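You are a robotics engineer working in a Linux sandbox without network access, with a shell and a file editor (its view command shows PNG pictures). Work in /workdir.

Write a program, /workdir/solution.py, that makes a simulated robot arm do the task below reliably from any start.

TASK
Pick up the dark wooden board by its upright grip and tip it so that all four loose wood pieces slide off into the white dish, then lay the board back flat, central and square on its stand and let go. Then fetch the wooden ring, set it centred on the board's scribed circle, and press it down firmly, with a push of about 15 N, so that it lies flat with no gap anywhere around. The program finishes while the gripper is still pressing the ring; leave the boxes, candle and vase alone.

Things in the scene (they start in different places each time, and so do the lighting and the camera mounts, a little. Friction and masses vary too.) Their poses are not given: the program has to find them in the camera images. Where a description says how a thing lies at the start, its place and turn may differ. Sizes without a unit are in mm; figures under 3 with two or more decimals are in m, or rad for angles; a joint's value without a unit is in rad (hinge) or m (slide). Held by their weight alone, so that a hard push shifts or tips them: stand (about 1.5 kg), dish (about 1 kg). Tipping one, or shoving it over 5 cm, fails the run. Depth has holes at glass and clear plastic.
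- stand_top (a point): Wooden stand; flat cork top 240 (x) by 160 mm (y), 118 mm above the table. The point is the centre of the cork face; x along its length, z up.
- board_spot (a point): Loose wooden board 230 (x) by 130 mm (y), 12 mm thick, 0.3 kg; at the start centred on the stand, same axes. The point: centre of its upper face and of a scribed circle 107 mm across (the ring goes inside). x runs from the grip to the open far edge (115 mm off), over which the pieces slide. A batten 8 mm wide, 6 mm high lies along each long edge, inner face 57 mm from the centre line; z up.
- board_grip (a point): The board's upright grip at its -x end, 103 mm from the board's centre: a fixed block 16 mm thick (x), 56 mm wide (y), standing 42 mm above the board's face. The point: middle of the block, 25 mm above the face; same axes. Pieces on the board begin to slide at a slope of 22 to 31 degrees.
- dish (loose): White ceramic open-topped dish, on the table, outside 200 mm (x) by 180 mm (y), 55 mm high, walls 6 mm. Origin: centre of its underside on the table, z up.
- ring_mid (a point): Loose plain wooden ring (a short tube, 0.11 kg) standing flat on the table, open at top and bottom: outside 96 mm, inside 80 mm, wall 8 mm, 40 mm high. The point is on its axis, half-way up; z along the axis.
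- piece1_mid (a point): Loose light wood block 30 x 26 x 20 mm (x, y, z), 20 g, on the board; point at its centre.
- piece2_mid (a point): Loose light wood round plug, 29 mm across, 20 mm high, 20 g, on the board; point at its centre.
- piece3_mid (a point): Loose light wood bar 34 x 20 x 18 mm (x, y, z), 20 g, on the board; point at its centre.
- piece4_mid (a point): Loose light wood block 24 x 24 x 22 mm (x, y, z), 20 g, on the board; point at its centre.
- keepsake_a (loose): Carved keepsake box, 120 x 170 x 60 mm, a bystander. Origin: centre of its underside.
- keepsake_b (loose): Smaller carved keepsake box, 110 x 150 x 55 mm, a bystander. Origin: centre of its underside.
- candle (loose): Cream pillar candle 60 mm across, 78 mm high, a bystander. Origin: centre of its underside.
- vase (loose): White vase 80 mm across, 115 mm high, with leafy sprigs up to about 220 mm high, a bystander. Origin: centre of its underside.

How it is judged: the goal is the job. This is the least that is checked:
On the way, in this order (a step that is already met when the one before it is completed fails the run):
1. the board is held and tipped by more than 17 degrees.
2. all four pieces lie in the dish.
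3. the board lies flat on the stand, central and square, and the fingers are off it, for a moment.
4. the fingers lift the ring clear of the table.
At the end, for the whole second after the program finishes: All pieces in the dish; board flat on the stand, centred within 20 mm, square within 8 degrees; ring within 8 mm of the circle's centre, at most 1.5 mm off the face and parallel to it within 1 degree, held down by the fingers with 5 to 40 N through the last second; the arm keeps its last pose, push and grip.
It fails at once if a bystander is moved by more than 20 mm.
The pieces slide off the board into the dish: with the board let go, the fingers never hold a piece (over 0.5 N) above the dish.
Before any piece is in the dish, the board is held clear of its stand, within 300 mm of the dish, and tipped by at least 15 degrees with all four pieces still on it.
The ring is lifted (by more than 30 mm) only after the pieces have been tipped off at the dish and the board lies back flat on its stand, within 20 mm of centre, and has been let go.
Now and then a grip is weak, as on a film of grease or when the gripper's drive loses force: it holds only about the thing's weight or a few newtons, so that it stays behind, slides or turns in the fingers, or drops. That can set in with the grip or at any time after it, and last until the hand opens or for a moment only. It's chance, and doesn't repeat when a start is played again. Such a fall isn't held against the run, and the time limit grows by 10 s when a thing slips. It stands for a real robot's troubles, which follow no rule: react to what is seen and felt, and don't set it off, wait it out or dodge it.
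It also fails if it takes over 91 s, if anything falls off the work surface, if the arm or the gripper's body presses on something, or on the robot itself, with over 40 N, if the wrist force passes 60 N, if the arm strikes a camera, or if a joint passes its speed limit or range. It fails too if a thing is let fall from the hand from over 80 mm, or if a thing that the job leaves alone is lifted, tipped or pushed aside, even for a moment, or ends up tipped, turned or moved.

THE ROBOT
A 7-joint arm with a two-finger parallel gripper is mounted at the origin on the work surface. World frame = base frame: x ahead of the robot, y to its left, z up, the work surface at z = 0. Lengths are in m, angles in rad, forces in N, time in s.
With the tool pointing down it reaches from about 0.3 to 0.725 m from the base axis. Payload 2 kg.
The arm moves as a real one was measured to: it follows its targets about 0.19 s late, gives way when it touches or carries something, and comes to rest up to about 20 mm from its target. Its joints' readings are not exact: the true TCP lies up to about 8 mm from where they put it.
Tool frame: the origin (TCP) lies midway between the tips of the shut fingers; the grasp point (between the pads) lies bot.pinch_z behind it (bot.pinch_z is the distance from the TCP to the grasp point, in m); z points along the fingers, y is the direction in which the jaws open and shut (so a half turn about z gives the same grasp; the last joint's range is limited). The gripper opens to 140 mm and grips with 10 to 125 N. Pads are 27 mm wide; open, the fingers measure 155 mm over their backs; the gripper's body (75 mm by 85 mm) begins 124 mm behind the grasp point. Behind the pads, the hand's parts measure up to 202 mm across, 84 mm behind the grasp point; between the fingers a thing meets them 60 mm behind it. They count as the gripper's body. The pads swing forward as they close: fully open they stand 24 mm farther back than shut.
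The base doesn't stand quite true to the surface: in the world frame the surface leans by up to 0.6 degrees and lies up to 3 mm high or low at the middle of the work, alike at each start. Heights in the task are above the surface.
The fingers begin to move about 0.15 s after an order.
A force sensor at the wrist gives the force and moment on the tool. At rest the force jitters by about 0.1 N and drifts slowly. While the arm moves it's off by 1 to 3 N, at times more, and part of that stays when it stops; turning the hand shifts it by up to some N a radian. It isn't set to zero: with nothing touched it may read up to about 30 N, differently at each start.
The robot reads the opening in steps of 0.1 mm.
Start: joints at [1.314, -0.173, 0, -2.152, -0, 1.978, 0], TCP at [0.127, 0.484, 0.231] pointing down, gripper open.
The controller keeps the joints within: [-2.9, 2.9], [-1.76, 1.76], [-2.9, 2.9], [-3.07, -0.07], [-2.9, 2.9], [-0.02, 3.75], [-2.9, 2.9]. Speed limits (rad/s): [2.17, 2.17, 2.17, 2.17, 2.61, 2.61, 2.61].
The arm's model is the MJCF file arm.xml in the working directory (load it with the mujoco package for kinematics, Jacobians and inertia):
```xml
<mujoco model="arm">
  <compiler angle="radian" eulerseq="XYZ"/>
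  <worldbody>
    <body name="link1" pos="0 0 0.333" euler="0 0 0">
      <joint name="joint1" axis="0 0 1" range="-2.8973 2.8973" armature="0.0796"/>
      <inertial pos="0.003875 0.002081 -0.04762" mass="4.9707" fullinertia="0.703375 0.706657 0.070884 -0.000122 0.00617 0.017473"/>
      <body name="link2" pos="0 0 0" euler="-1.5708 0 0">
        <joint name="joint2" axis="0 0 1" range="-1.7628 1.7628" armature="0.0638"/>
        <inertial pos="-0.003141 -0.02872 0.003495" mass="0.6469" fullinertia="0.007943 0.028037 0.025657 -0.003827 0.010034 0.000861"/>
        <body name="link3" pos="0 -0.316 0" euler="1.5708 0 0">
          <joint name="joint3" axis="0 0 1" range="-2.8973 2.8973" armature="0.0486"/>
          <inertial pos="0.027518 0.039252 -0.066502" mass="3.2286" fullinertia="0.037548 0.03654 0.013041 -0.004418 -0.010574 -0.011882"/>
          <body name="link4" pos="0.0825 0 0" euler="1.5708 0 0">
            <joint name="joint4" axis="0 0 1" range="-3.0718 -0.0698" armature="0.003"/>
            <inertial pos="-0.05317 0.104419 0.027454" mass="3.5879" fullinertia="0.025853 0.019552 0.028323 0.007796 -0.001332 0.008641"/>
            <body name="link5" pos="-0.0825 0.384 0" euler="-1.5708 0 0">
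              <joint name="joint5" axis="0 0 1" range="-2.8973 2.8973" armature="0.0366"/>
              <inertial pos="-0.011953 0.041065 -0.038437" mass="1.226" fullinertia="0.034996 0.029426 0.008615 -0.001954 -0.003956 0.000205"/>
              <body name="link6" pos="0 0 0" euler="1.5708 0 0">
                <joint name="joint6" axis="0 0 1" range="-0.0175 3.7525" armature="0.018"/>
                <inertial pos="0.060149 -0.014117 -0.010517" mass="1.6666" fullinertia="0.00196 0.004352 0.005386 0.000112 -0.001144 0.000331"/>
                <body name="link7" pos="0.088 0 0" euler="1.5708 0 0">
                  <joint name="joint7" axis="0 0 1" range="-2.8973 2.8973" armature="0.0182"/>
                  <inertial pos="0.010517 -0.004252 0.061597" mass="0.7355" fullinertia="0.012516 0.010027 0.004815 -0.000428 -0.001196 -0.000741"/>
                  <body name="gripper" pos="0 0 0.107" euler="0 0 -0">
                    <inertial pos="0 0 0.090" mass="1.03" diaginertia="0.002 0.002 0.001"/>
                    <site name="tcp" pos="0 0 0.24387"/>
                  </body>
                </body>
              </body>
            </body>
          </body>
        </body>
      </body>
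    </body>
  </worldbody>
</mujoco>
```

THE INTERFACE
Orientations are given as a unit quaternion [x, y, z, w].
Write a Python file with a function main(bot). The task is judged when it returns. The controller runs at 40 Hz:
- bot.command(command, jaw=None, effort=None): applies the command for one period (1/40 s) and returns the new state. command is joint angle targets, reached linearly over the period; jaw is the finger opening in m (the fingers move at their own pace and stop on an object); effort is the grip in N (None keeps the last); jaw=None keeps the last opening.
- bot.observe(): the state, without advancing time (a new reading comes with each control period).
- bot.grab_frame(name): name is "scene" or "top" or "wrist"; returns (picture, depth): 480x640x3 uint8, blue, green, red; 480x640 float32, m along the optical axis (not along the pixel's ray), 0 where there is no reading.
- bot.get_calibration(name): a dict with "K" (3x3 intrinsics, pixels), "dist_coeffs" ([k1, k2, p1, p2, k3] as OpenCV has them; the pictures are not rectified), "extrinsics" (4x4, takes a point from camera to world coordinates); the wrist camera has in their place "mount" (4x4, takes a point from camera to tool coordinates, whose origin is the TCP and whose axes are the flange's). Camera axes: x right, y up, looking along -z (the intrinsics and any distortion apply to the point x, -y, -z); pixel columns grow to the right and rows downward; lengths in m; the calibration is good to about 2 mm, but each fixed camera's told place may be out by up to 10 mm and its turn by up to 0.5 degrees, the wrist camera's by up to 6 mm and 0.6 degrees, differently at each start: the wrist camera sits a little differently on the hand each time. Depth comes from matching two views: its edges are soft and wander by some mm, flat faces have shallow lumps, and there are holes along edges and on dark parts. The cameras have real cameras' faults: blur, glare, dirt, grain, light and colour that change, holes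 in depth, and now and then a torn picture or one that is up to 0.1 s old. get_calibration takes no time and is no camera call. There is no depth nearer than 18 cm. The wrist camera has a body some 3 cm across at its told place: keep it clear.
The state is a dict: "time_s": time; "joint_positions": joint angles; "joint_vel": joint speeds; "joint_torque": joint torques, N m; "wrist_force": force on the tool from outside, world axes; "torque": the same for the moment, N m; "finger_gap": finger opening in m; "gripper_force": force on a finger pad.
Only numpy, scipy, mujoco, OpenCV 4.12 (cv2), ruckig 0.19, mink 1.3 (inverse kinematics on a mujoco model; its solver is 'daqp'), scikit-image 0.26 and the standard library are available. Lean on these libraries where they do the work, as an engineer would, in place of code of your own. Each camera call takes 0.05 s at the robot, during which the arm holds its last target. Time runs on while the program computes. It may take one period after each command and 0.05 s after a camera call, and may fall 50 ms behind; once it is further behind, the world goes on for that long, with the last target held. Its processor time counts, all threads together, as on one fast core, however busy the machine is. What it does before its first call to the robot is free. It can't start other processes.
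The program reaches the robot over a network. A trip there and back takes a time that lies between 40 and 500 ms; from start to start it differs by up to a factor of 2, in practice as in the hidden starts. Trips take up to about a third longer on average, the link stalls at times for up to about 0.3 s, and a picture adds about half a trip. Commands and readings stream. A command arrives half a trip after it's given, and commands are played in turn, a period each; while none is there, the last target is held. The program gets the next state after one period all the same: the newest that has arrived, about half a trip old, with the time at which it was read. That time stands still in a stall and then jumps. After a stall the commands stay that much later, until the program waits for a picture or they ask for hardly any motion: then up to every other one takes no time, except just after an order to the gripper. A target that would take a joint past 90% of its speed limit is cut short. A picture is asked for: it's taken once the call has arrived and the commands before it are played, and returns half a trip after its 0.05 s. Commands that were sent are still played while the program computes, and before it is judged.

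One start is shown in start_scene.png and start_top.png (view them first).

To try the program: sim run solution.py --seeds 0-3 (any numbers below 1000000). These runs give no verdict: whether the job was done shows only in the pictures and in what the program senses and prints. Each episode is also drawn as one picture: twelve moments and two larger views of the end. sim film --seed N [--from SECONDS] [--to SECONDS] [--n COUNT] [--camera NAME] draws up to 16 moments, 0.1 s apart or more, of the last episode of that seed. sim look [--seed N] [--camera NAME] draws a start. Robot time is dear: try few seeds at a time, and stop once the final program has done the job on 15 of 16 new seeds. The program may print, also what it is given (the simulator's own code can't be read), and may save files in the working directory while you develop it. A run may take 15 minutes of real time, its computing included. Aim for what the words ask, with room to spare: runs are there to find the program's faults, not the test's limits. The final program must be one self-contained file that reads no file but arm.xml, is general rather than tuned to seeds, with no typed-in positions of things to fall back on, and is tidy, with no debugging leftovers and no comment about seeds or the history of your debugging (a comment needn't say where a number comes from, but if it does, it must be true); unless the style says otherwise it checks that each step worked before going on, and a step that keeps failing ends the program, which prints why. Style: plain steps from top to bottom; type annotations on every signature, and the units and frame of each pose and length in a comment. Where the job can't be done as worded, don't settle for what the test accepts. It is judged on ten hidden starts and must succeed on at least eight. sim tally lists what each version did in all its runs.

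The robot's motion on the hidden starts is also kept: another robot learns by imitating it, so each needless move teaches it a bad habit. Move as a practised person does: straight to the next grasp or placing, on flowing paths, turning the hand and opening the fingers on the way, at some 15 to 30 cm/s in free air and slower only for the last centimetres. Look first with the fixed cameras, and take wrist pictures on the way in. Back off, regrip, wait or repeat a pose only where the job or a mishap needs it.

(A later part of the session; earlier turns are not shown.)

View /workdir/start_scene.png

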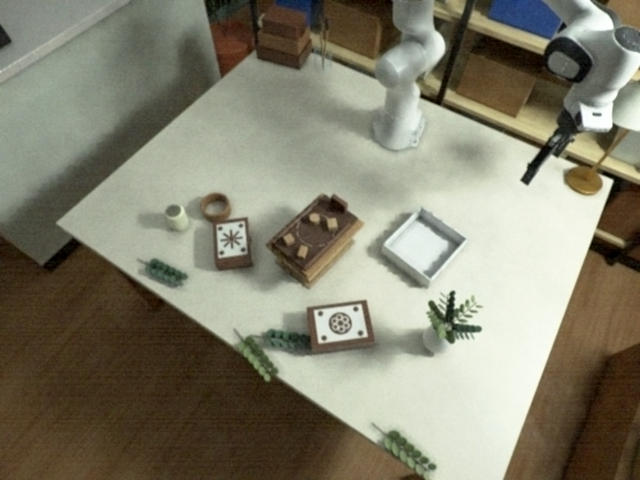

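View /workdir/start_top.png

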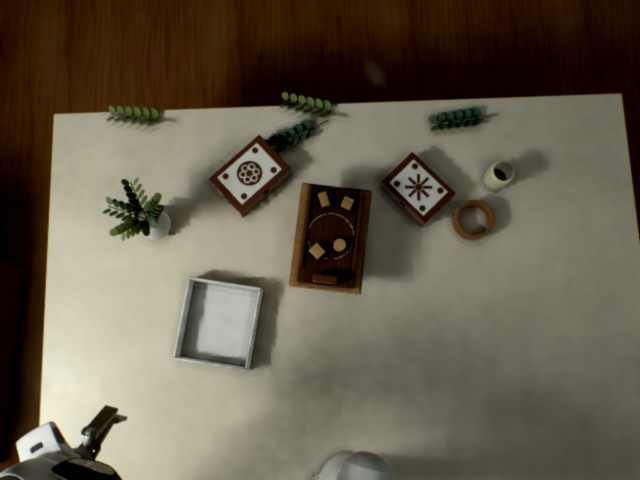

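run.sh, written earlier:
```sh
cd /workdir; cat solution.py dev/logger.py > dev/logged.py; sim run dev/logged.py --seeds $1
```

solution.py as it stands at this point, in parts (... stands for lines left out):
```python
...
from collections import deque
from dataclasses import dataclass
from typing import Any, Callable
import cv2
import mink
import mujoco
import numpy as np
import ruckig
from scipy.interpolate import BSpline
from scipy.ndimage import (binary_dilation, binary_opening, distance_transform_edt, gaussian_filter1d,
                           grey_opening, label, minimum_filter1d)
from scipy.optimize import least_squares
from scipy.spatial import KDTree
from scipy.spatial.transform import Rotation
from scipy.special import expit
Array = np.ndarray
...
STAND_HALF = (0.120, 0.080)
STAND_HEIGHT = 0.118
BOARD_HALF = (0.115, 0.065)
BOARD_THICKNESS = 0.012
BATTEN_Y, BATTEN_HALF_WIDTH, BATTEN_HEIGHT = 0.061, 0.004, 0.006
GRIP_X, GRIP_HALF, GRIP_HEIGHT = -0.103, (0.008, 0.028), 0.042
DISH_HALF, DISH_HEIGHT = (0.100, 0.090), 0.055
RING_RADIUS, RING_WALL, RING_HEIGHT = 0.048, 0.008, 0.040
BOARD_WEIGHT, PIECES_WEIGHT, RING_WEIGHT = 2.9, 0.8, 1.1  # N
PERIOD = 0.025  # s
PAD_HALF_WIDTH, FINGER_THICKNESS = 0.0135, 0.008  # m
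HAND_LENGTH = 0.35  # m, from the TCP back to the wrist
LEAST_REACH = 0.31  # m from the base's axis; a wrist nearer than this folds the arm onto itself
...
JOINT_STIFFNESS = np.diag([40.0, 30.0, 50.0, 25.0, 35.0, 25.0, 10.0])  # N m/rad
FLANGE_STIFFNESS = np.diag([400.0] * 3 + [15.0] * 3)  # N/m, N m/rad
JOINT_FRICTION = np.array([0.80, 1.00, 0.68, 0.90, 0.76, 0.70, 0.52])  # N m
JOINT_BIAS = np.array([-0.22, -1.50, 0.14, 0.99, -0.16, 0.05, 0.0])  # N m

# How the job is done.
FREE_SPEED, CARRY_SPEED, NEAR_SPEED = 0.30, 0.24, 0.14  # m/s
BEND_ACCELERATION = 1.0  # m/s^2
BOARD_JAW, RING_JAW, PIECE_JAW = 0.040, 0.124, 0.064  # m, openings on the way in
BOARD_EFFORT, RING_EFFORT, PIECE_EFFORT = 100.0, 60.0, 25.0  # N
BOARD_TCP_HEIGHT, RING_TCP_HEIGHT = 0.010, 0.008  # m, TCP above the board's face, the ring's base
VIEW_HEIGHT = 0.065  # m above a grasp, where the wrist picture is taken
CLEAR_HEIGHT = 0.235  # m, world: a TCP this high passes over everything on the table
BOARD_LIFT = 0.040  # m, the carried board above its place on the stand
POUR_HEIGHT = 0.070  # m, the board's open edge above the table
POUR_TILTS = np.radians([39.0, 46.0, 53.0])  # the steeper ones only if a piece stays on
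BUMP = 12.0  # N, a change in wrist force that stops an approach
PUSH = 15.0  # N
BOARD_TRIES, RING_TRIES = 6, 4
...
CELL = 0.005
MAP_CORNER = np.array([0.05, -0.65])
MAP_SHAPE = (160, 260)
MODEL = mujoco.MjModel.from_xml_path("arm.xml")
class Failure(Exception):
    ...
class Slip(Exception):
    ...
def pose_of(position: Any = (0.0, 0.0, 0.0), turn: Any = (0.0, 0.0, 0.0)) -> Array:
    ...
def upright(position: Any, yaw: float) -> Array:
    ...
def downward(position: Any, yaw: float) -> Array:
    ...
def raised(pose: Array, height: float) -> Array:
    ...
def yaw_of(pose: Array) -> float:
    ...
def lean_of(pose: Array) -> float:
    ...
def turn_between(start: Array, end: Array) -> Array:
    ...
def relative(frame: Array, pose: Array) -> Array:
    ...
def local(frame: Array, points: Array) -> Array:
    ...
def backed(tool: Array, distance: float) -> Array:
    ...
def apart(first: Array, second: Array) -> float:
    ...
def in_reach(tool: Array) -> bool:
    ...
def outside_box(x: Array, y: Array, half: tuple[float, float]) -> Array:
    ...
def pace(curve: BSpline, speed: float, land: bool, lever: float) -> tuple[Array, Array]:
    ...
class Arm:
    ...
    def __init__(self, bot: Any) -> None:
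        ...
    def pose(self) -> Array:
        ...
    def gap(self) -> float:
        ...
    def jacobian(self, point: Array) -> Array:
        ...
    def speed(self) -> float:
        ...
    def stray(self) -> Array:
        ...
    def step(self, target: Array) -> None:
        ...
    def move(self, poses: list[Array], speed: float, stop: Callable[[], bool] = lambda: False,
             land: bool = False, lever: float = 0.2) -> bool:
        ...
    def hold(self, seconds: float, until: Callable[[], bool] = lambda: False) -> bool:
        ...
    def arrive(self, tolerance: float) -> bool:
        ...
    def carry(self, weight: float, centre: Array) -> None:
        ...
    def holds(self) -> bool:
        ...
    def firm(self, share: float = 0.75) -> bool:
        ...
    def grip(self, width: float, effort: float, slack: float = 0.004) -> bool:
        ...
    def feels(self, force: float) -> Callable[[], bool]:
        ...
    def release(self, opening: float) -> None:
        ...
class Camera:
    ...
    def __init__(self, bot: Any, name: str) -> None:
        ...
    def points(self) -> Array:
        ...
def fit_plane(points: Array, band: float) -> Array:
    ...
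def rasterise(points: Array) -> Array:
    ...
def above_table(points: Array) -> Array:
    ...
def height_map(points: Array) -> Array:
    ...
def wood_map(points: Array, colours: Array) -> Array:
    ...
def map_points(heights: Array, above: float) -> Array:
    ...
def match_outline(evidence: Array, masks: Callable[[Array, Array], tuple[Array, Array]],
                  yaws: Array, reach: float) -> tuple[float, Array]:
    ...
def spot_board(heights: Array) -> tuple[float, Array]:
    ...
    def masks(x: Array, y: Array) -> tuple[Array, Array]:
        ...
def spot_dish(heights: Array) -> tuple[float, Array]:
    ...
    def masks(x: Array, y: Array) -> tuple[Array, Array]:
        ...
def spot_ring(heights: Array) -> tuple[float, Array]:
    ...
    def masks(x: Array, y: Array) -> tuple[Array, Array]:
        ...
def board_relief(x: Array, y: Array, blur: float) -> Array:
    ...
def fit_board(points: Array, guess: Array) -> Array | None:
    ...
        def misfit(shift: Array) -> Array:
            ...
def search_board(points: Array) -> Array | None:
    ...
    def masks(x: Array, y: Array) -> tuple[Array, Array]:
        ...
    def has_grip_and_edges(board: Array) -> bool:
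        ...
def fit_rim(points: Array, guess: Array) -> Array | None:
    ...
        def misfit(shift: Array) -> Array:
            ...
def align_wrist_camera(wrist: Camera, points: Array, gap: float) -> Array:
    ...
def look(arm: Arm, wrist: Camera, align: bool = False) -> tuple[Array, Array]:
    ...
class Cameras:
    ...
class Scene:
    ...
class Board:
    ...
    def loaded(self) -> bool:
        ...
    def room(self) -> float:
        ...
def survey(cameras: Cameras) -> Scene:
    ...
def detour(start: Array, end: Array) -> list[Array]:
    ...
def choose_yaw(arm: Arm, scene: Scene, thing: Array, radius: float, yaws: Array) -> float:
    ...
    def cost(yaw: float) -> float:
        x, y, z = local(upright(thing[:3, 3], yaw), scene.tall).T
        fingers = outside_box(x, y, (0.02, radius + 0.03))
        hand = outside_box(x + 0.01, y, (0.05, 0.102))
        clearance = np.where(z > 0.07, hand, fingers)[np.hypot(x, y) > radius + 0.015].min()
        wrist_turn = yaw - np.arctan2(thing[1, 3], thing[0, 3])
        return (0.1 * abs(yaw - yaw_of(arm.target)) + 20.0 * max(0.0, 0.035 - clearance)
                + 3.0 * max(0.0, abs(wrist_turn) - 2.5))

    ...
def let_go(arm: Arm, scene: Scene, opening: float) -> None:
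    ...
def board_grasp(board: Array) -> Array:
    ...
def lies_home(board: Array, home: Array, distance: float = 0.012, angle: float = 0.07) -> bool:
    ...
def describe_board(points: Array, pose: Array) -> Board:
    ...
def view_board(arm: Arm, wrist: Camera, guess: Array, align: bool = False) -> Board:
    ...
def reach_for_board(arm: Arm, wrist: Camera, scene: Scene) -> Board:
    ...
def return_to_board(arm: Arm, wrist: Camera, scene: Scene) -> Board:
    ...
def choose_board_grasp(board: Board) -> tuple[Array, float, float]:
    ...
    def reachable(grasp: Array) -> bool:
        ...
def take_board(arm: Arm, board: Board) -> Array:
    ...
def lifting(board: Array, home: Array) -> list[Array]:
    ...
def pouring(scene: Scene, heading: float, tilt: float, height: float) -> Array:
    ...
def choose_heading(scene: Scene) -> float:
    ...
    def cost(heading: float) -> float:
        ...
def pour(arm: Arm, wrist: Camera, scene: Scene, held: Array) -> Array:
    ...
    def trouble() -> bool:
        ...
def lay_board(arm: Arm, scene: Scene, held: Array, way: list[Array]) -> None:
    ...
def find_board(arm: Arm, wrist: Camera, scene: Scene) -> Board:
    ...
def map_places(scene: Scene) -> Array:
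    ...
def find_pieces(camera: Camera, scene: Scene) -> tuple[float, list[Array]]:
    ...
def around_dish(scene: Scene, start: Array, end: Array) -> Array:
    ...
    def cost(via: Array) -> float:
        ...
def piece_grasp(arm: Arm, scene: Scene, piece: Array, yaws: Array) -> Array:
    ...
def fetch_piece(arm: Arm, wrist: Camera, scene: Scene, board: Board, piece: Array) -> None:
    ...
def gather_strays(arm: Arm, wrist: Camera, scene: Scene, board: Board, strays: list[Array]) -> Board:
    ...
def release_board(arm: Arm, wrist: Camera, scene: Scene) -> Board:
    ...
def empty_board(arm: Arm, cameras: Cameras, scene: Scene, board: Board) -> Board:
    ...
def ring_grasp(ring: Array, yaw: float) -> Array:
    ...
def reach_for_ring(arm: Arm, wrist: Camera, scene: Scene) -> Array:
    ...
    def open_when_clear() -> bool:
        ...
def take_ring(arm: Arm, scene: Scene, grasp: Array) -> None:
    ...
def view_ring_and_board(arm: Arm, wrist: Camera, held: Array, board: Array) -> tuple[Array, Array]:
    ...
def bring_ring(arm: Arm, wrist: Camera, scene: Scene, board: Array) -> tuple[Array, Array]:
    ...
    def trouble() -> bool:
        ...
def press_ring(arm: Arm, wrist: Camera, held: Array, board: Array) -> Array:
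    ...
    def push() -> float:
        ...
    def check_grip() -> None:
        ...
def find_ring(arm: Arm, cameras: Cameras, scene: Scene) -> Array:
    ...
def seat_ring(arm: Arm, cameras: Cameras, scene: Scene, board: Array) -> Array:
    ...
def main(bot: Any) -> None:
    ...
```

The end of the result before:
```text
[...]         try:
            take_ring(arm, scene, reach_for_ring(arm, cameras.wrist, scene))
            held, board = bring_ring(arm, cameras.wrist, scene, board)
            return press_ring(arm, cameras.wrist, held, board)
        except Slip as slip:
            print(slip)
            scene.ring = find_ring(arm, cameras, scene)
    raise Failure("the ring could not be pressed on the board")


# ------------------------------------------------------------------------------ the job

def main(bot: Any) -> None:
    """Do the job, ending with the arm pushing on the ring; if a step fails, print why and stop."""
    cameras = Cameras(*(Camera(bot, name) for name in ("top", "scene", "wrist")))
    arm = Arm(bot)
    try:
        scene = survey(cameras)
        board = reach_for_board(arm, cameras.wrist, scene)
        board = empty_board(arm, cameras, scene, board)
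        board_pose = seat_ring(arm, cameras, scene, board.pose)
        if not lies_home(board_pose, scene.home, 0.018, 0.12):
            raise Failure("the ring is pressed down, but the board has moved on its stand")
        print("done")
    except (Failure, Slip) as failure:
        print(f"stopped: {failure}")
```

```bash
cd /workdir && cp solution.py dev/solution_v100.py && python - <<'E'
s=open('solution.py').read()
s=s.replace("BOARD_EFFORT, RING_EFFORT, PIECE_EFFORT = 100.0, 60.0, 25.0","BOARD_EFFORT, RING_EFFORT, PIECE_EFFORT = 100.0, 85.0, 25.0")
old="clearance = np.where(z > 0.07, hand, fingers)[np.hypot(x, y) > radius + 0.015].min()"
new="beside = (np.hypot(x, y) > radius + 0.015) & (z > 0.01)\n        clearance = np.where(z > 0.07, hand, fingers)[beside].min(initial=1.0)"
assert old in s
s=s.replace(old,new)
open('solution.py','w').write(s)
E
cat dev/run.sh; bash dev/run.sh 102-102
```

```text
cd /workdir; cat solution.py dev/logger.py > dev/logged.py; sim run dev/logged.py --seeds $1
seed 102: ran (26.1 s, 0.23 s of it while the program computed)
  peaks (forces smoothed over 0.04 s; joint_speed as a share of its limit): {'wrist_N': 14.91, 'joint_speed': 0.68}
  printed:
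    ring 1.7 mm off centre, -0.3 mm off the face, leaning 0.1 degrees, pushed with 15.0 N
    done
    log 50170
seed 102 drawn, picture: /workdir/pics/film_53_102.png
1 run
```

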